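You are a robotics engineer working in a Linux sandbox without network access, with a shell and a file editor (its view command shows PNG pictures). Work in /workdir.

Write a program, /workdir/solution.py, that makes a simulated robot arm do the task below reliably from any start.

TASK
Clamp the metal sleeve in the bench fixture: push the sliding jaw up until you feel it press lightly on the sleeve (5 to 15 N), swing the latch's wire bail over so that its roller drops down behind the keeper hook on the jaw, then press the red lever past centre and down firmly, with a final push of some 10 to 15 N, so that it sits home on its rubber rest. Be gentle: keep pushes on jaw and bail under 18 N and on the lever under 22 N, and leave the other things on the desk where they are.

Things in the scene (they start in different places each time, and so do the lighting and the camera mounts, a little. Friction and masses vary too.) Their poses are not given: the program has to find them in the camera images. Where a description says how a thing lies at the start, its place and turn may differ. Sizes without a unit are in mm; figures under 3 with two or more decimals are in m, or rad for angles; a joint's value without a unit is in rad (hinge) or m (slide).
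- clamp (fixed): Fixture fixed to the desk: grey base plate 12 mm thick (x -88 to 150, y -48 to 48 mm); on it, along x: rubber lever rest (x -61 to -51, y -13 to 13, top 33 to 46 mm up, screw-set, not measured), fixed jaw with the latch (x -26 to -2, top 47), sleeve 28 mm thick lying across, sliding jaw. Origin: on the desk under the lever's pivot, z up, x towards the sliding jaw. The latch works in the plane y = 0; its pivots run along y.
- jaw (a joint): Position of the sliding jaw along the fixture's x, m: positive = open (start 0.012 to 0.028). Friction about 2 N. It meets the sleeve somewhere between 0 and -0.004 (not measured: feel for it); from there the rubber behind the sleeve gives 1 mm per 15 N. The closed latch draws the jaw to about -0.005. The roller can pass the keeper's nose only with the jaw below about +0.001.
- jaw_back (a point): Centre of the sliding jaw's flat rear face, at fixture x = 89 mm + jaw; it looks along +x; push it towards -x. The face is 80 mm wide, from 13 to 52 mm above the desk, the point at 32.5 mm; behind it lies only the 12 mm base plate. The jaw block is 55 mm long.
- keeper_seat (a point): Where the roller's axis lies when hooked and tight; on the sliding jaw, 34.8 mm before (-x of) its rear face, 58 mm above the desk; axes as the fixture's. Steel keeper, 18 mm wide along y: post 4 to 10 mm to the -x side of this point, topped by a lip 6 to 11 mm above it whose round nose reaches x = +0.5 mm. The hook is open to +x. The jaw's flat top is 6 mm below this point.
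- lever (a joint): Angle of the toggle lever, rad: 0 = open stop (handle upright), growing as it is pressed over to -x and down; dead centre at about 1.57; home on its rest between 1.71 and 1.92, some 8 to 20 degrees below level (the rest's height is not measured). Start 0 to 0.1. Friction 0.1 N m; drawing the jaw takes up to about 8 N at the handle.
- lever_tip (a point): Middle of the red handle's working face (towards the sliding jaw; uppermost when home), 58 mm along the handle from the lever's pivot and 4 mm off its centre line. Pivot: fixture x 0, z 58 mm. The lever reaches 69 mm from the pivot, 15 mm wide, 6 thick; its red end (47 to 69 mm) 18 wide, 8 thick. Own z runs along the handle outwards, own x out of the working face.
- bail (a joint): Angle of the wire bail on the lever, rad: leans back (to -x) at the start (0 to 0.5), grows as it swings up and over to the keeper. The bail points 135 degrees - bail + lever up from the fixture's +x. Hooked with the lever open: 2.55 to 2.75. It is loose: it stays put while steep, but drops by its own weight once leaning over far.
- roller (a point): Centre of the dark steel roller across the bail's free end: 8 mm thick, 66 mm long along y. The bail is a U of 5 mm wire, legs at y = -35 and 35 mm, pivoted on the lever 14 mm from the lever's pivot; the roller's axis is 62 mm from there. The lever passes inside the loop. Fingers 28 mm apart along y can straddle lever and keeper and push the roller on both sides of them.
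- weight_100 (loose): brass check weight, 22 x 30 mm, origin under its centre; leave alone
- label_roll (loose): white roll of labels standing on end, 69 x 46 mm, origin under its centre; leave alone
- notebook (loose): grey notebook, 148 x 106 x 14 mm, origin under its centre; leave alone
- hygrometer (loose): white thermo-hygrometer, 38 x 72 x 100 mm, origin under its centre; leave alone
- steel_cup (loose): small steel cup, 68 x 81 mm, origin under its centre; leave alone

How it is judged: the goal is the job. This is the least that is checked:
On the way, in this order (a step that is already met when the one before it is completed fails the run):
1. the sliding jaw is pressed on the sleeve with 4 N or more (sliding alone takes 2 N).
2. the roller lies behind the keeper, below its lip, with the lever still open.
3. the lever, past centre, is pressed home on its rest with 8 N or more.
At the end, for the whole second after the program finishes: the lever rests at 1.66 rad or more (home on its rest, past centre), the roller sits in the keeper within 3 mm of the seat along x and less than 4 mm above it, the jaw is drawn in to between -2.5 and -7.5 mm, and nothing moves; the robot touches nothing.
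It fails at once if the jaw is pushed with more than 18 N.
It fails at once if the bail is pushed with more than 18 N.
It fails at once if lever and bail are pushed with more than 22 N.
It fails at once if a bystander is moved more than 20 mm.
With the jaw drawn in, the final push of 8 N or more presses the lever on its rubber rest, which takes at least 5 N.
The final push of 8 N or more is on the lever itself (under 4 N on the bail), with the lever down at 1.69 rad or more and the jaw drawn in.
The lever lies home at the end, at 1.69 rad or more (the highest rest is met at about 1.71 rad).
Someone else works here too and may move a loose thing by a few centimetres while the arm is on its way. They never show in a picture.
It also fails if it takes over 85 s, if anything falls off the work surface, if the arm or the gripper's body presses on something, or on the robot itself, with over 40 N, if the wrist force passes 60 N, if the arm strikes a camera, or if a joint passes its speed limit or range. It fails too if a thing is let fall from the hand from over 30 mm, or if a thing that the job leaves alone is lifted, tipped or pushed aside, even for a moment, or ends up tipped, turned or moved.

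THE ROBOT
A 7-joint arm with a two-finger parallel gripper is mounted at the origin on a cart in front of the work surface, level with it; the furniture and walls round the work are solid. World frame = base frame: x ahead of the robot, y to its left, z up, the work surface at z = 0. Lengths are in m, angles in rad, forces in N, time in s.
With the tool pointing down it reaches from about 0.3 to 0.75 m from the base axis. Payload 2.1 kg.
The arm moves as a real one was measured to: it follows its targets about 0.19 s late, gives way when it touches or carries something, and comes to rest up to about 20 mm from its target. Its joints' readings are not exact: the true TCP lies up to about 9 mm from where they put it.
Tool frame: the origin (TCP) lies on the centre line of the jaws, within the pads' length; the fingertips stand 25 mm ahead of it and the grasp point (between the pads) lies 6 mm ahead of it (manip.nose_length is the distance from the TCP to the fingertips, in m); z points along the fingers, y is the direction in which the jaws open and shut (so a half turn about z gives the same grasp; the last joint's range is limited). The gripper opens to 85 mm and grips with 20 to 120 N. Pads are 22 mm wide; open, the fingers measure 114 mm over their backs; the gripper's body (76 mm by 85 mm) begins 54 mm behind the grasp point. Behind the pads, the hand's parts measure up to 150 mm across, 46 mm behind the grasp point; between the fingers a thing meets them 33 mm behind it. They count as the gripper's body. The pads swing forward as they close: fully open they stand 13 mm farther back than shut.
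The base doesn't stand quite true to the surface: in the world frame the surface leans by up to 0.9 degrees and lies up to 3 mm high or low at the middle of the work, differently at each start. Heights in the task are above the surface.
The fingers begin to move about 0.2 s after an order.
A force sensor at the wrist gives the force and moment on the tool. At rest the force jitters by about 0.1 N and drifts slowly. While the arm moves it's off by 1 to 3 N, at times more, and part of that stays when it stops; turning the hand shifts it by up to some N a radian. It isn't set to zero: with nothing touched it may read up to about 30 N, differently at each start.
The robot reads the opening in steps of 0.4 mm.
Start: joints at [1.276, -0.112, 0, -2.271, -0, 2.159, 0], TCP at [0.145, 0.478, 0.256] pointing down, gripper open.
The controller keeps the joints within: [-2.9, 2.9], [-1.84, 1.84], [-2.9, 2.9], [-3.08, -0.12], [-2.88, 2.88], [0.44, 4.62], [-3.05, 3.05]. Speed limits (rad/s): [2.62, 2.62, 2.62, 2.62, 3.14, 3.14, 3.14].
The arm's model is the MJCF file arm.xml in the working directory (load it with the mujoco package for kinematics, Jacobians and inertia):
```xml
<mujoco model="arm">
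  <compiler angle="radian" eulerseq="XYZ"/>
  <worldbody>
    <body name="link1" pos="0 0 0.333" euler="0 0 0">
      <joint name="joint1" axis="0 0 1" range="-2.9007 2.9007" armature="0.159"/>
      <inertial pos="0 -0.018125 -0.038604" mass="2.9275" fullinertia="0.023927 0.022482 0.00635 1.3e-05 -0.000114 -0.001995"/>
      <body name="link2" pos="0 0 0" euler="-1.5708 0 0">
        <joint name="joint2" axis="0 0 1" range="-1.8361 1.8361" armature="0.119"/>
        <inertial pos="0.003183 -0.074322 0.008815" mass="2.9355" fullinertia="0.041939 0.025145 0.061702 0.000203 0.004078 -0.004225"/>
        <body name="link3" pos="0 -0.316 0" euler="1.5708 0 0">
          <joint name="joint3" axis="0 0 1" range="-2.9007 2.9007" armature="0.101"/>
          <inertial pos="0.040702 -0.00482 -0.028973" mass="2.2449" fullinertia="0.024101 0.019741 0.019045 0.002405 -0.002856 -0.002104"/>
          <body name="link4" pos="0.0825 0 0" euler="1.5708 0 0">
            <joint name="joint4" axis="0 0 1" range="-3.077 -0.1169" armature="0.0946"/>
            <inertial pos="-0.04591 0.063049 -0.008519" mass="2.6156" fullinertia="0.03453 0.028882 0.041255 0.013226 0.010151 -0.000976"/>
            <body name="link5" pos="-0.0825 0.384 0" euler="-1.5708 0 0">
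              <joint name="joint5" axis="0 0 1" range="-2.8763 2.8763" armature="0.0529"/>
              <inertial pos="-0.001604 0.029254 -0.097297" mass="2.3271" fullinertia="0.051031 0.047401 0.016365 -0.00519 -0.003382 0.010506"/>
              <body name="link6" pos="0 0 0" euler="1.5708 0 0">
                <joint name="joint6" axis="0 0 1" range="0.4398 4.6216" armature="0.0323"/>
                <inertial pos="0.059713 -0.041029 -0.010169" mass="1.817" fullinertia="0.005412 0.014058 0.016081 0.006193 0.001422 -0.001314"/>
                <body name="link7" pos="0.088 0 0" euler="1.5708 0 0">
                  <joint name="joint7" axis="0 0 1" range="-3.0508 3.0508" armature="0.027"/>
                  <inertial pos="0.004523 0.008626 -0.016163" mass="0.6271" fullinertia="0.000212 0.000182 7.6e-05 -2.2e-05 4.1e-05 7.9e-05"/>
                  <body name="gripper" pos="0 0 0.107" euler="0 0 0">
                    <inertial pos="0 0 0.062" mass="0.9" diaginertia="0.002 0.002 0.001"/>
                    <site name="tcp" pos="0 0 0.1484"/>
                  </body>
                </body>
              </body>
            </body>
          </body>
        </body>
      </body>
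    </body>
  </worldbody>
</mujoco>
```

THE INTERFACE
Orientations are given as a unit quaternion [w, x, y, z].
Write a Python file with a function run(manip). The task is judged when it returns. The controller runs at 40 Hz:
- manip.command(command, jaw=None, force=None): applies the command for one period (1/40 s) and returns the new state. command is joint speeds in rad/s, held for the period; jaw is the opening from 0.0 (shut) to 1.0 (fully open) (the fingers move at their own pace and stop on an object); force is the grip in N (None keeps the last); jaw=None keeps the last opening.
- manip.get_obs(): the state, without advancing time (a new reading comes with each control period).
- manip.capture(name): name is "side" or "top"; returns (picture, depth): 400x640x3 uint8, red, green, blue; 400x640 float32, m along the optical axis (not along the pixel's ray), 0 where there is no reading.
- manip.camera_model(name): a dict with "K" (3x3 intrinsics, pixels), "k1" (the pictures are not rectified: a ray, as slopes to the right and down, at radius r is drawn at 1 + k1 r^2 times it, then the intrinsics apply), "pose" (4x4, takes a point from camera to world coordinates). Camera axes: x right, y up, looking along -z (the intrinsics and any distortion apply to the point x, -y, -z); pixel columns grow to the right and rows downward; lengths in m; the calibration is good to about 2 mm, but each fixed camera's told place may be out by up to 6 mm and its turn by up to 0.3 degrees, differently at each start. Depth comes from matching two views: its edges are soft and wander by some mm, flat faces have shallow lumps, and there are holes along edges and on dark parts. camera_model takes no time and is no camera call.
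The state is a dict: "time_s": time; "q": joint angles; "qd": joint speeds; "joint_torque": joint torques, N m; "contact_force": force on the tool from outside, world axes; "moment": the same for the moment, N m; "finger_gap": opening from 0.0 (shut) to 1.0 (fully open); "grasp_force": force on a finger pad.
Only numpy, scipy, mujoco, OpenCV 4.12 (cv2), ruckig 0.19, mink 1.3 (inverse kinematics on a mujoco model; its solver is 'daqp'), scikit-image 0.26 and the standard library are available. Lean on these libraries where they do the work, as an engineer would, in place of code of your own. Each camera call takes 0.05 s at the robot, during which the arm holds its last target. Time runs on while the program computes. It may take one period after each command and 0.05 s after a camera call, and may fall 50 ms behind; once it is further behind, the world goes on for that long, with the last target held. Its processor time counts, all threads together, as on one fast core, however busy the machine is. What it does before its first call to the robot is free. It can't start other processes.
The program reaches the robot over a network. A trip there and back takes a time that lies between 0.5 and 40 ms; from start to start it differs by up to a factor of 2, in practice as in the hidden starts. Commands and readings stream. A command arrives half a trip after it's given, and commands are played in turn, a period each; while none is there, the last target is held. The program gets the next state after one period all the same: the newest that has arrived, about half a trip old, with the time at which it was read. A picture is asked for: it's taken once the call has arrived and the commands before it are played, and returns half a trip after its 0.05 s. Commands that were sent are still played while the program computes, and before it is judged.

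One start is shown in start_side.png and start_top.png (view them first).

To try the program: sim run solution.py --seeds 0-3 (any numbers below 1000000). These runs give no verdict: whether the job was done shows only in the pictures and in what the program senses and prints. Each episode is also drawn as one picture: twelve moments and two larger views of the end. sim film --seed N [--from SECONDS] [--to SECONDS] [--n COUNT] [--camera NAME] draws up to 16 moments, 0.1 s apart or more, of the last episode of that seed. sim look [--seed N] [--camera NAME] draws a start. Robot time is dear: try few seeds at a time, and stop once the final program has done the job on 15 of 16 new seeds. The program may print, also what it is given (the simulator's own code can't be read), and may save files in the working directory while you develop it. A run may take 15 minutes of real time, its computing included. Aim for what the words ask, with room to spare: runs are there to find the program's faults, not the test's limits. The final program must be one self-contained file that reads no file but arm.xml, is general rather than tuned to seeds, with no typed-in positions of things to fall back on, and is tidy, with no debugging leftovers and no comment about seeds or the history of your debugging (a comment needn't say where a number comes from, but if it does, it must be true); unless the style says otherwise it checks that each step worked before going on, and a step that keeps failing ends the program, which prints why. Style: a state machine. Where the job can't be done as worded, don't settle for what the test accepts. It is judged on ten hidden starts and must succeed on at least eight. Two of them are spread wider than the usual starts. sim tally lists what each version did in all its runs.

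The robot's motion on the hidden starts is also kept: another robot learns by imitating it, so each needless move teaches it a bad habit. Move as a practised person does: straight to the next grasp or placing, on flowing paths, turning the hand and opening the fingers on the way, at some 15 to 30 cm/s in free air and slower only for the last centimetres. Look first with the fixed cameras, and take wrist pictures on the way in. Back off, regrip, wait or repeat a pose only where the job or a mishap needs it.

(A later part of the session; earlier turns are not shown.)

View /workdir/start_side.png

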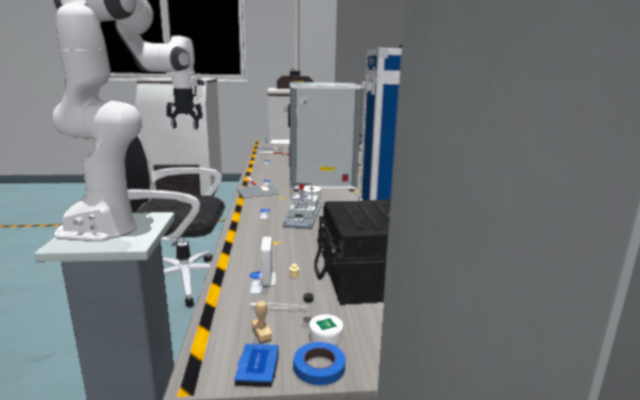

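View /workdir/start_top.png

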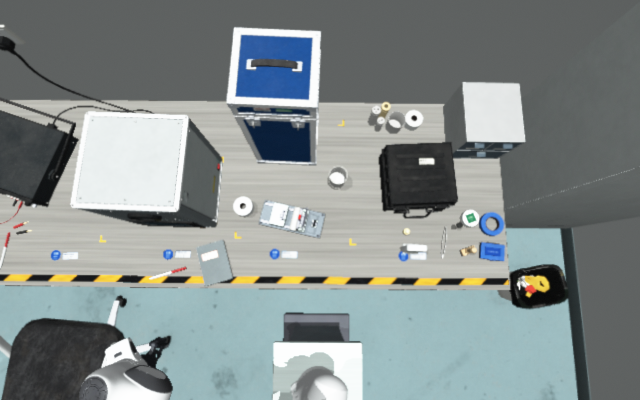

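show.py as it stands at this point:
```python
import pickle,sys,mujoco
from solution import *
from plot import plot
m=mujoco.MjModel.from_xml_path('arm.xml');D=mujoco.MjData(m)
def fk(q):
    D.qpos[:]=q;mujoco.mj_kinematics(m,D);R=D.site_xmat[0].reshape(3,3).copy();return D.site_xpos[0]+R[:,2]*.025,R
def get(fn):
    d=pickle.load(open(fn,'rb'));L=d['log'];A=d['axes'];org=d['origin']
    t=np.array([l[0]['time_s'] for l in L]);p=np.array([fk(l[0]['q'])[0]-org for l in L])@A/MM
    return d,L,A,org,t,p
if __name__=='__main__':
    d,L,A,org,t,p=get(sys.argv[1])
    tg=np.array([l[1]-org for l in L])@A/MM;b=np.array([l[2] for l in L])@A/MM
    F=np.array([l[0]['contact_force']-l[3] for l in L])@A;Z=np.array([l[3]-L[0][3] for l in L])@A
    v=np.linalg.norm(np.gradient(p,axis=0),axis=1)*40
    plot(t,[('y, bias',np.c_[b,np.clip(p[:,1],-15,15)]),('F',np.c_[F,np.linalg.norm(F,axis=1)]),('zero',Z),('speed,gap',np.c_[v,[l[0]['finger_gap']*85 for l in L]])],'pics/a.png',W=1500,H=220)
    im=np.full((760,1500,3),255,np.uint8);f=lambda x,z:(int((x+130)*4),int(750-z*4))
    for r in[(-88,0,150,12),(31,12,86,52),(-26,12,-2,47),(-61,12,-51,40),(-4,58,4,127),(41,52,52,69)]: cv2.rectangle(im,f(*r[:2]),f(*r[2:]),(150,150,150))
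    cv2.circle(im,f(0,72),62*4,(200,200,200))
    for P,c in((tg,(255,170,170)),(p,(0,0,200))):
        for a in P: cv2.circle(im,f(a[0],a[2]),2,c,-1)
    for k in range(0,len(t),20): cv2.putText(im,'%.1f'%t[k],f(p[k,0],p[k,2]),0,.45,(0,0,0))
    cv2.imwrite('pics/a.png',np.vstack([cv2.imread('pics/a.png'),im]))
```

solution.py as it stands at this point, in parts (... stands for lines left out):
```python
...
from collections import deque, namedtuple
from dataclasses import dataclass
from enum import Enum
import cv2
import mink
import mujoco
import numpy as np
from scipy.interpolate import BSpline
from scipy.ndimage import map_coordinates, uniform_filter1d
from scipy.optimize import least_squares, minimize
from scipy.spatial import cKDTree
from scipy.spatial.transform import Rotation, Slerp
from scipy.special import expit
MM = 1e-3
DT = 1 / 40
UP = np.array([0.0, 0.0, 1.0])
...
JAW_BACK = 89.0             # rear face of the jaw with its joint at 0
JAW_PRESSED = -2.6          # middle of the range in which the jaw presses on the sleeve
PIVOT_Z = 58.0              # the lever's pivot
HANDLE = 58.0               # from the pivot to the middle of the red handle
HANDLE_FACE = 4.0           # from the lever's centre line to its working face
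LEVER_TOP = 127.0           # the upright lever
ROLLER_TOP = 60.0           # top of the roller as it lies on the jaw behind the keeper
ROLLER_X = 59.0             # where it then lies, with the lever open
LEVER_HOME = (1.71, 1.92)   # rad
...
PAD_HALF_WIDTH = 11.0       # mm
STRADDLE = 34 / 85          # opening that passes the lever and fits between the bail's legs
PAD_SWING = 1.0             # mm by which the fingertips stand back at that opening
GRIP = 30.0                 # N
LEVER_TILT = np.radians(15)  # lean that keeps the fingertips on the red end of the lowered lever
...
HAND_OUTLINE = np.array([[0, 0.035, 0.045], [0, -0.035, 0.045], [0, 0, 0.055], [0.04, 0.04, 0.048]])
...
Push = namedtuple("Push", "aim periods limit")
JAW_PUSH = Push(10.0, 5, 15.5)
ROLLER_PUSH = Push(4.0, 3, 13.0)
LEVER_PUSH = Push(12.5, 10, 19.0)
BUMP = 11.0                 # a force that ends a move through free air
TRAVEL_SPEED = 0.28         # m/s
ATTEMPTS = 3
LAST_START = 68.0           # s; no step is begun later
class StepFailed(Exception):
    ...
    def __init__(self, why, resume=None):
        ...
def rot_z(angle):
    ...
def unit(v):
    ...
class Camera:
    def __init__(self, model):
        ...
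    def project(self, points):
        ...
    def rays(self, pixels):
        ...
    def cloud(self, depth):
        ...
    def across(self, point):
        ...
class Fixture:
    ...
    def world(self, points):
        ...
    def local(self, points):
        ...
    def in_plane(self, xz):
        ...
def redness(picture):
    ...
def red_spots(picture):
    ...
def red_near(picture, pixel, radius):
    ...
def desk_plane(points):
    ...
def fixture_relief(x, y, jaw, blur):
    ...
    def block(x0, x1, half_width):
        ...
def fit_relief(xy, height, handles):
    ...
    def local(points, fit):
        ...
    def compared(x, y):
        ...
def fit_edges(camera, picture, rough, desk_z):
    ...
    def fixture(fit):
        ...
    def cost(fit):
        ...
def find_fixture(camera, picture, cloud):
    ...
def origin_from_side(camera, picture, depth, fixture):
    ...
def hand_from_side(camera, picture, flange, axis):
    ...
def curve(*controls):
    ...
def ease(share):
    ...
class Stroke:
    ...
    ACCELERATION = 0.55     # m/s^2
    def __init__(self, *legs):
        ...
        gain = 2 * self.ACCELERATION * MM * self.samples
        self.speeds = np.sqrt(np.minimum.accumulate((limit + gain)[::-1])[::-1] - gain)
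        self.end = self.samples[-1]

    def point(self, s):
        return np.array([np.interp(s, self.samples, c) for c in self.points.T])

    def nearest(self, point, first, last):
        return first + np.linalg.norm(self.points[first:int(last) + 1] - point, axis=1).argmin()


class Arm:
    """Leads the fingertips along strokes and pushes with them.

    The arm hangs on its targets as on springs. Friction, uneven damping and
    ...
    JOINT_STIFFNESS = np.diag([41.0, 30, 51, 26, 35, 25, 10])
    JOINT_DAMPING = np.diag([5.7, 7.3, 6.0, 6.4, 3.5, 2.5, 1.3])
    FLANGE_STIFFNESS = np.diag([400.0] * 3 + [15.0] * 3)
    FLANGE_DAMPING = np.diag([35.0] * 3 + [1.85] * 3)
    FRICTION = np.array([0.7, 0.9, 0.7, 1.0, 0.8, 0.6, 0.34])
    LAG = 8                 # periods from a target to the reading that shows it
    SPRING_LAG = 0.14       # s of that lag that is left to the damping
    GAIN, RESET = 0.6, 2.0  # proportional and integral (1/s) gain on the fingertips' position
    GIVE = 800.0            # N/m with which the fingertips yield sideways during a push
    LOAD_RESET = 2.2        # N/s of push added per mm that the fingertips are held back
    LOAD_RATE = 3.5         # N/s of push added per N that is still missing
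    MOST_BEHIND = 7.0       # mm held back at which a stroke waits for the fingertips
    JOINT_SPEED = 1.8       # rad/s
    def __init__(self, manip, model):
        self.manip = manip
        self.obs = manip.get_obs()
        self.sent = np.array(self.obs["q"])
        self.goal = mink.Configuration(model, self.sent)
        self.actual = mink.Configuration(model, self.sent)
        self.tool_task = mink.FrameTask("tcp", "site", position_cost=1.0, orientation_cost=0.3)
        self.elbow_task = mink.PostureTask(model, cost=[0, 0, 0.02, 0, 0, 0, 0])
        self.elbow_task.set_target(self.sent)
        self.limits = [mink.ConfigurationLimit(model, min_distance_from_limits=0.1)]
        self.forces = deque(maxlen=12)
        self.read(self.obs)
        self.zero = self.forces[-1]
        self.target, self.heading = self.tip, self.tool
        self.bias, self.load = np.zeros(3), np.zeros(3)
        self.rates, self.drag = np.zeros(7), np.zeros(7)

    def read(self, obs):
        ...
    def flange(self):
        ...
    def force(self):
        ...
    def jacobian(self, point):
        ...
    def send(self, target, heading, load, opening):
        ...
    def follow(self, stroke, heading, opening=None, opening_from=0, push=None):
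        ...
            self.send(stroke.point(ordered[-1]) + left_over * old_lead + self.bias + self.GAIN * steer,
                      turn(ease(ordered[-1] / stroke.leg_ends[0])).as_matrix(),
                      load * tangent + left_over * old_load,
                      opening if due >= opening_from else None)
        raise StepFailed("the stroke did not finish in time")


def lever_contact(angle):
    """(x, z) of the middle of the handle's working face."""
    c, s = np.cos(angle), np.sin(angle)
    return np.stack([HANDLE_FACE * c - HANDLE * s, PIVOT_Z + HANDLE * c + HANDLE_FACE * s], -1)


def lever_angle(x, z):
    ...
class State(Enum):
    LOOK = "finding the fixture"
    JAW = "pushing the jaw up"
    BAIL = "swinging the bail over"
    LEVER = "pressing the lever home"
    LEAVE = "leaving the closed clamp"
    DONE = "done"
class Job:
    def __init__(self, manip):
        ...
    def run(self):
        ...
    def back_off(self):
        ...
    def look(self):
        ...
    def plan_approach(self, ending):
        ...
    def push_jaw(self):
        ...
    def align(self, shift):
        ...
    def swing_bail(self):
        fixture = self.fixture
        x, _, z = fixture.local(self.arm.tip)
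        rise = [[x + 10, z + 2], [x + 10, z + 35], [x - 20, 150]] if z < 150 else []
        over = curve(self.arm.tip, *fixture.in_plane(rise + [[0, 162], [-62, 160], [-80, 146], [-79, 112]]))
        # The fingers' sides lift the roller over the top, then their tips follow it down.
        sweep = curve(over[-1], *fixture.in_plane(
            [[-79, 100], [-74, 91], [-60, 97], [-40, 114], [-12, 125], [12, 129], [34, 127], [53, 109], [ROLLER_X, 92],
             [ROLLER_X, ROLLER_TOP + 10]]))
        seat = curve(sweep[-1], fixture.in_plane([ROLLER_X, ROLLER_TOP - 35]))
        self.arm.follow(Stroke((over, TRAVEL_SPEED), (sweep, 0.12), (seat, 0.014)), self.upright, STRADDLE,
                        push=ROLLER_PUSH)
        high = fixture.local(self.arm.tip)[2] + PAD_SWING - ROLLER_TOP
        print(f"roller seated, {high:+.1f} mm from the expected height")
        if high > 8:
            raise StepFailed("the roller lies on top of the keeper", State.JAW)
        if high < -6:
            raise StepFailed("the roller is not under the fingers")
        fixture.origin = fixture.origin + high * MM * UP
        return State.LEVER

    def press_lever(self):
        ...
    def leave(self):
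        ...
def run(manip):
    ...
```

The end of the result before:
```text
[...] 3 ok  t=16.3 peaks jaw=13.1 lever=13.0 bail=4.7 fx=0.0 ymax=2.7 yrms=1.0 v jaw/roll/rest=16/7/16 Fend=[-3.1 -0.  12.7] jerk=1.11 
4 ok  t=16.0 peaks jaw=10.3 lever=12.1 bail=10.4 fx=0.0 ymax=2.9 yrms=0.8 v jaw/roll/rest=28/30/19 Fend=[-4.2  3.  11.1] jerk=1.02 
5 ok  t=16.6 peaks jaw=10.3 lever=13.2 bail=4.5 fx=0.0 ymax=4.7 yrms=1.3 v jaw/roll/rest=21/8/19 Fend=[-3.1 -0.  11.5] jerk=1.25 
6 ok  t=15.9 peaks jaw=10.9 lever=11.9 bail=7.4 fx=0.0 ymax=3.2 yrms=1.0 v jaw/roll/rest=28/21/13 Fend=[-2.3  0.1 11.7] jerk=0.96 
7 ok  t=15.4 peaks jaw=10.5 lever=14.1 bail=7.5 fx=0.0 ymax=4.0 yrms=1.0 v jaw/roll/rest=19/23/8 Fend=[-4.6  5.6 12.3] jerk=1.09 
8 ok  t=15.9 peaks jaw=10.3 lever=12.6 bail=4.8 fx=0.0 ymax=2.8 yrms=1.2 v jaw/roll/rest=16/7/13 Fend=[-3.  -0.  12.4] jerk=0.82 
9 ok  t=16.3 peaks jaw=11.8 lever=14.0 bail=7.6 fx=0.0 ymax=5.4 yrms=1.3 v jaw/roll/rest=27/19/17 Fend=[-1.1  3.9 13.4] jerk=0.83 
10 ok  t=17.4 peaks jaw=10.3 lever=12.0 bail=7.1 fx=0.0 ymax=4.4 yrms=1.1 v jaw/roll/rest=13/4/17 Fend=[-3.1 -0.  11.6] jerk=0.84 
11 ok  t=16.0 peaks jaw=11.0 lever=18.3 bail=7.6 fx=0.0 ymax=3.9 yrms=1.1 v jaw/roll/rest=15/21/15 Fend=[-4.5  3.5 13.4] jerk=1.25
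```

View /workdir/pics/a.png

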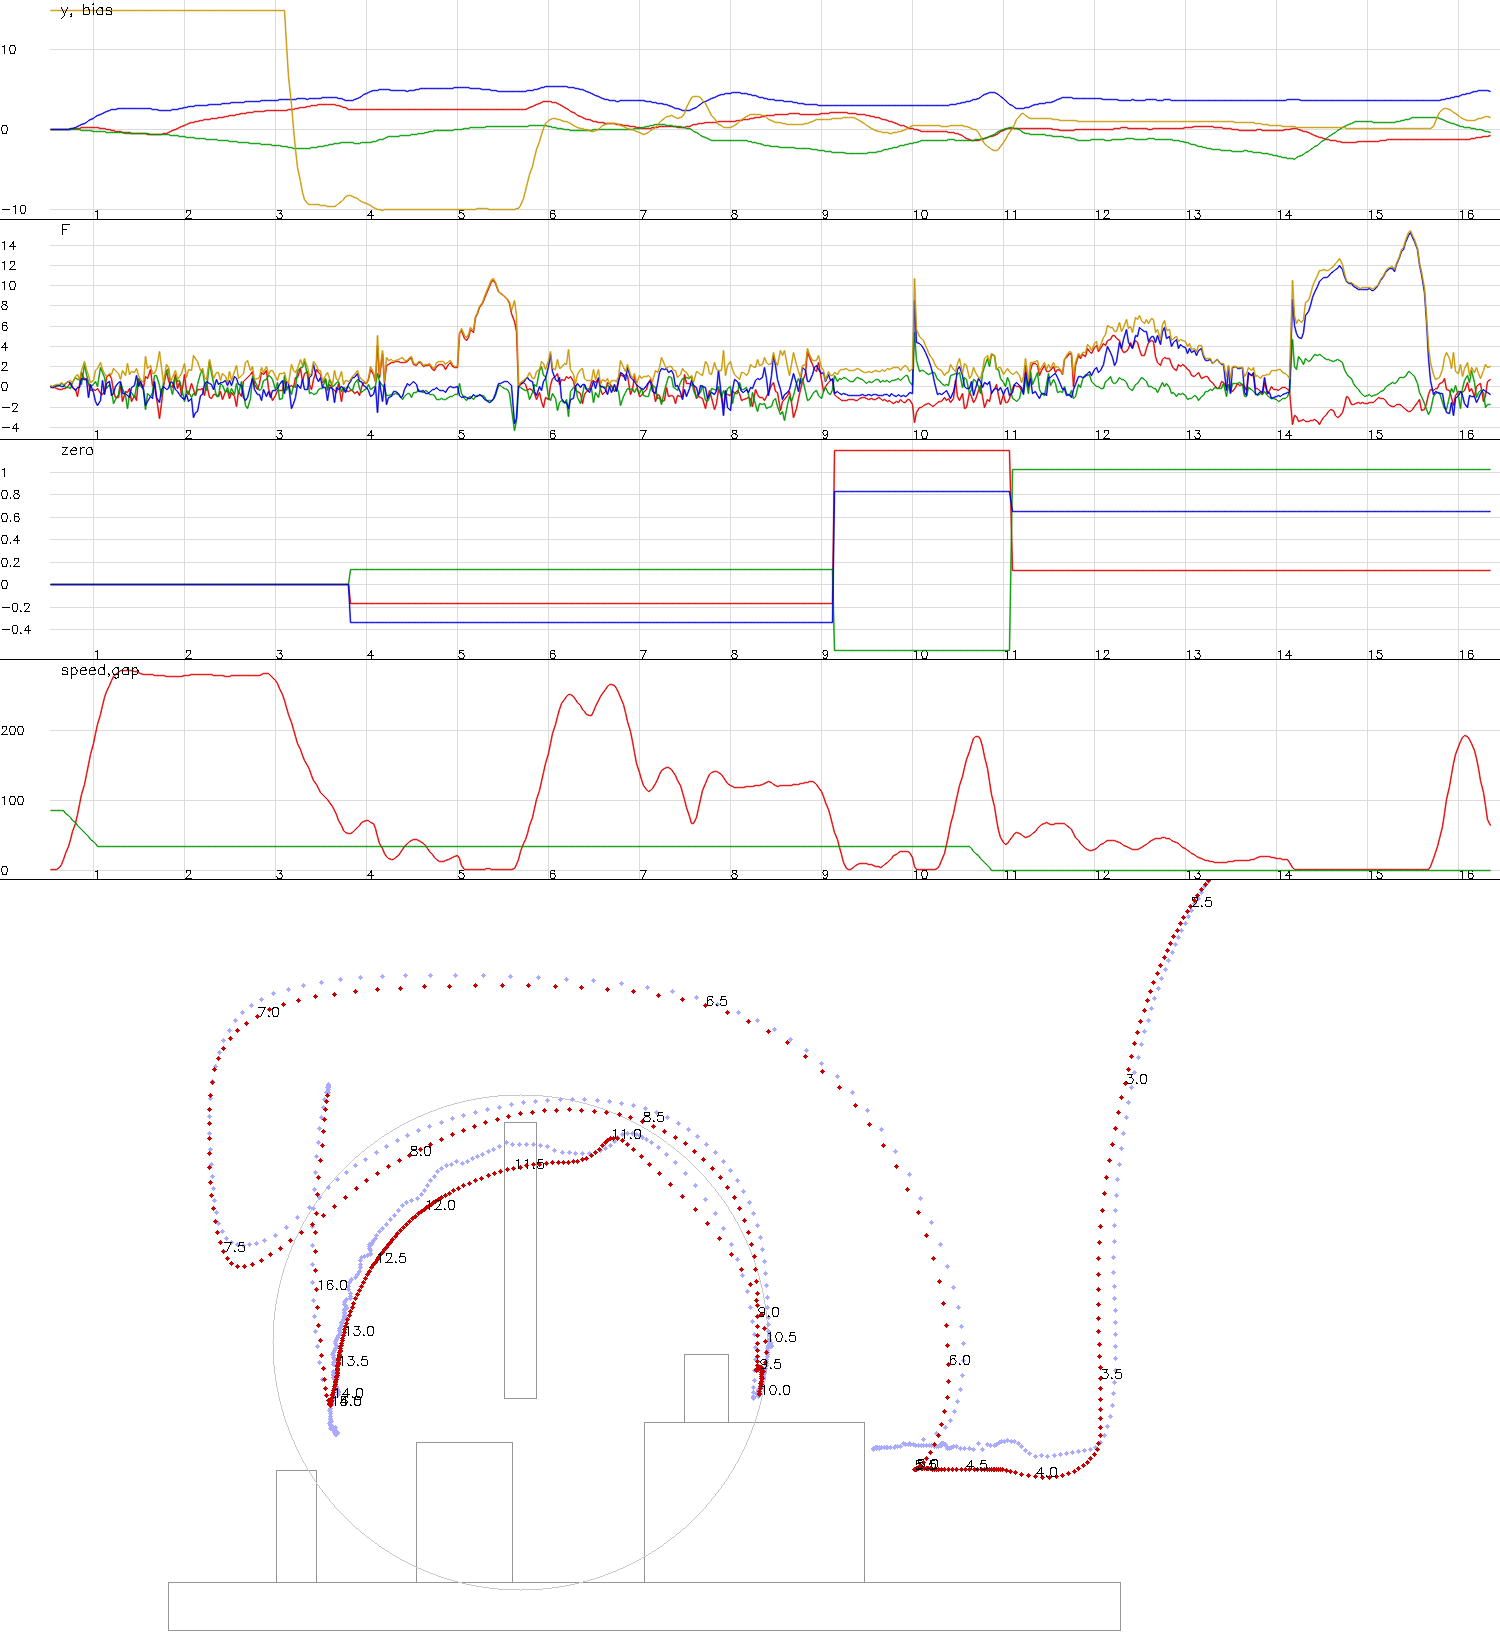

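```bash
cd /workdir; python - <<'E'
s=open('solution.py').read()
a=s.index('    def send(');b=s.index('def lever_contact')
s=s[:a]+'''    def send(self, point, heading, velocity, correction, load, opening):
        """One period of a planned motion, shifted by `correction` and pushing with the force `load`."""
        spin = Rotation.from_matrix(heading @ self.heading.T).as_rotvec() / DT
        self.target, self.heading, self.load = point + correction, heading, load
        self.tool_task.set_target(mink.SE3.from_rotation_and_translation(
            mink.SO3.from_matrix(heading), self.target - heading[:, 2] * self.manip.nose_length))
        self.goal.integrate_inplace(
            mink.solve_ik(self.goal, [self.tool_task, self.elbow_task], DT, "daqp", 1e-6, limits=self.limits), DT)

        tip, flange = self.jacobian(self.tip), self.jacobian(self.flange)
        stiffness = self.JOINT_STIFFNESS + flange.T @ self.FLANGE_STIFFNESS @ flange
        damping = self.JOINT_DAMPING + flange.T @ self.FLANGE_DAMPING @ flange
        rates = np.linalg.lstsq(tip * (1 - self.ELBOW), np.r_[velocity, spin], rcond=None)[0]
        self.rates += 0.4 * (rates - self.rates)
        self.sliding = np.clip(self.sliding + np.clip(self.rates * DT / 0.002, -0.4, 0.4), -1, 1)
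        drag = (damping - self.SPRING_LAG * stiffness) @ self.rates + 0.9 * self.FRICTION * self.sliding
        self.drag += 0.4 * (drag - self.drag)
        speeds = (self.goal.q + np.linalg.solve(stiffness, self.drag + tip[:3].T @ load) - self.sent) / DT
        speeds /= max(1.0, abs(speeds).max() / self.JOINT_SPEED)
        self.sent = self.sent + speeds * DT
        self.read(self.manip.command(speeds, jaw=opening, force=GRIP))

    def follow(self, stroke, heading, opening=None, opening_from=0, push=None):
        """Run along a stroke, turning to `heading` on its first leg.

        The fingers are sent to `opening` once they are `opening_from` mm along.
        With a `push`, the last leg is felt along until the push's aim is held;
        the fingertips' positions and the resisting forces on it are returned.
        """
        turn = Slerp([0, 1], Rotation.from_matrix([self.heading, heading]))
        feel_from = int(stroke.leg_ends[-2]) if push else np.inf
        old_lead, old_load = self.target - self.bias - stroke.point(0), self.load
        ordered = deque([0.0] * self.LAG, maxlen=self.LAG)      # mm along the stroke
        speed, load, held, reached = 0.0, 0.0, 0, None
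        steering, tips, resistances = np.zeros(3), [], []
        for tick in range(int(((MM / stroke.speeds).sum() + 5) / DT)):
            due, wanted = ordered[0], np.interp(ordered[-1], stroke.samples, stroke.speeds)
            if due < feel_from:
                if due >= stroke.end:
                    return None
                if tick > 2 * self.LAG and np.linalg.norm(self.force) > BUMP:
                    raise StepFailed("the hand met something on its way")
                tangent = stroke.tangent(due)
                error = (stroke.point(due) - self.tip) * min(tick / self.LAG, 1)
                error -= tangent * (error @ tangent) / (1 + (0.1 / stroke.speeds[int(due)]) ** 2)
                steer = error
            else:
                if reached is None:
                    self.zero = np.mean(self.forces, axis=0)
                    reached = feel_from - 10
                reached = stroke.nearest(self.tip, reached - 2, ordered[-1])
                tangent = stroke.tangent(reached)
                behind = min(due - reached, self.MOST_BEHIND)
                error = stroke.point(reached) - self.tip + self.force / self.GIVE
                error -= tangent * (error @ tangent)
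                steer = error + tangent * behind * MM
                resistance = -self.force @ tangent
                tips.append(self.tip)
                resistances.append(resistance)
                held = held + 1 if resistance > push.aim - 1 else 0
                if held >= push.periods:
                    return np.array(tips), np.array(resistances)
                if np.linalg.norm(self.force) > push.limit:
                    raise StepFailed("the push grew too hard")
                if due >= stroke.end:
                    raise StepFailed("the push met no resistance")
                missing = push.aim - resistance
                load += DT * min(self.LOAD_RESET * behind, self.LOAD_RATE * missing)
                wanted *= np.clip(min((self.MOST_BEHIND - behind) / 4, (missing - 2) / 3), 0, 1)
            speed += np.clip(wanted - speed, -1.5 * stroke.ACCELERATION * DT, stroke.ACCELERATION * DT)
            ordered.append(min(ordered[-1] + speed * DT / MM, stroke.end))
            self.bias = np.clip(self.bias + self.RESET * DT * error, -0.02, 0.02)
            steering += 0.35 * (self.GAIN * steer - steering)
            left_over = 1 - ease((tick + 1) / 12)       # the push before this stroke fades out
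            point = stroke.point(ordered[-1])
            self.send(point, turn(ease(ordered[-1] / stroke.leg_ends[0])).as_matrix(),
                      (point - stroke.point(ordered[-2])) / DT, self.bias + steering + left_over * old_lead,
                      load * tangent + left_over * old_load, opening if due >= opening_from else None)
        raise StepFailed("the stroke did not finish in time")


'''+s[b:]
s=s.replace('''    def nearest(self, point, first, last):
        return first + np.linalg.norm(self.points[first:int(last) + 1] - point, axis=1).argmin()
''','''    def tangent(self, s):
        return unit(np.array([np.interp(s, self.samples, c) for c in self.tangents.T]))

    def nearest(self, point, first, last):
        """How far along a point lies, looking between `first` and `last` mm."""
        first = int(np.clip(first, 0, last))
        k = first + np.linalg.norm(self.points[first:int(last) + 1] - point, axis=1).argmin()
        return k + (point - self.points[k]) @ self.tangents[k] / MM
''')
s=s.replace("cost=[0, 0, 0.02, 0, 0, 0, 0]","cost=0.02 * self.ELBOW").replace('''    LAG = 8 ''','''    ELBOW = np.eye(7)[2]    # the joint that is kept still
    LAG = 8 ''').replace("self.rates, self.drag = np.zeros(7), np.zeros(7)","self.rates, self.sliding, self.drag = np.zeros((3, 7))")
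s=s.replace('''             [ROLLER_X, ROLLER_TOP + 10]]))
        seat = curve(sweep[-1], fixture.in_plane([ROLLER_X, ROLLER_TOP - 35]))''','''             [ROLLER_X, 86]]))
        z = np.linspace(86, ROLLER_TOP - 25, 50)
        seat = fixture.in_plane(np.c_[np.full_like(z, ROLLER_X), z])
        slowing = np.interp(z, [ROLLER_TOP + 6, 86], [0.014, 0.09])''').replace("(seat, 0.014)","(seat, slowing)")
open('solution.py','w').write(s)
s=open('show.py').read()
s=s.replace("('zero',Z)","('cmd',[l[5] for l in L])")
open('show.py','w').write(s)
E
export OMP_NUM_THREADS=1 OPENBLAS_NUM_THREADS=1; python mock.py 0 12; python show.py data/m0.pkl
```

View /workdir/pics/a.png

```text
0 ok  t=15.4 peaks jaw=10.5 lever=16.0 bail=6.3 fx=0.0 ymax=5.5 yrms=1.9 v jaw/roll/rest=9/17/34 Fend=[-5.9  7.  13.2] jerk=0.21 
1 ok  t=15.1 peaks jaw=11.8 lever=13.5 bail=10.2 fx=0.0 ymax=6.2 yrms=1.6 v jaw/roll/rest=37/26/25 Fend=[-2.4  1.8 13.1] jerk=0.20 
2 ok  t=15.2 peaks jaw=11.0 lever=14.4 bail=4.9 fx=0.0 ymax=6.1 yrms=2.0 v jaw/roll/rest=30/10/19 Fend=[-3.5  4.3 12.7] jerk=0.25 
3 ok  t=15.5 peaks jaw=11.7 lever=13.3 bail=4.6 fx=0.0 ymax=5.4 yrms=1.6 v jaw/roll/rest=22/6/17 Fend=[-1.9  2.3 13. ] jerk=0.21 
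4 ok  t=15.9 peaks jaw=10.6 lever=15.5 bail=8.4 fx=0.0 ymax=6.3 yrms=1.8 v jaw/roll/rest=33/26/23 Fend=[-4.6  4.2 12.6] jerk=0.32 
5 ok  t=17.0 peaks jaw=10.9 lever=15.8 bail=5.9 fx=0.0 ymax=7.3 yrms=2.3 v jaw/roll/rest=18/20/16 Fend=[-4.3  7.2 13.5] jerk=0.23 
6 ok  t=15.6 peaks jaw=10.7 lever=14.4 bail=9.1 fx=0.0 ymax=4.0 yrms=1.8 v jaw/roll/rest=34/4/37 Fend=[-2.9  2.9 12.7] jerk=0.19 
7 ok  t=15.3 peaks jaw=10.3 lever=13.4 bail=7.6 fx=0.0 ymax=5.7 yrms=1.6 v jaw/roll/rest=24/17/20 Fend=[-4.2  3.5 12.2] jerk=0.22 
8 ok  t=16.5 peaks jaw=10.3 lever=13.3 bail=2.9 fx=0.0 ymax=3.7 yrms=1.4 v jaw/roll/rest=11/7/19 Fend=[-1.5  3.5 12.8] jerk=0.18 
9 ok  t=15.5 peaks jaw=10.9 lever=15.4 bail=9.6 fx=0.0 ymax=5.0 yrms=1.4 v jaw/roll/rest=37/19/9 Fend=[-0.1  3.  15.1] jerk=0.18 
10 ok  t=16.7 peaks jaw=10.8 lever=14.2 bail=7.2 fx=0.0 ymax=7.6 yrms=1.6 v jaw/roll/rest=13/13/25 Fend=[-4.   4.2 13. ] jerk=0.22 
11 ok  t=15.3 peaks jaw=10.9 lever=17.6 bail=7.5 fx=0.0 ymax=6.6 yrms=1.9 v jaw/roll/rest=22/20/25 Fend=[-6.   6.7 10.5] jerk=0.30
```

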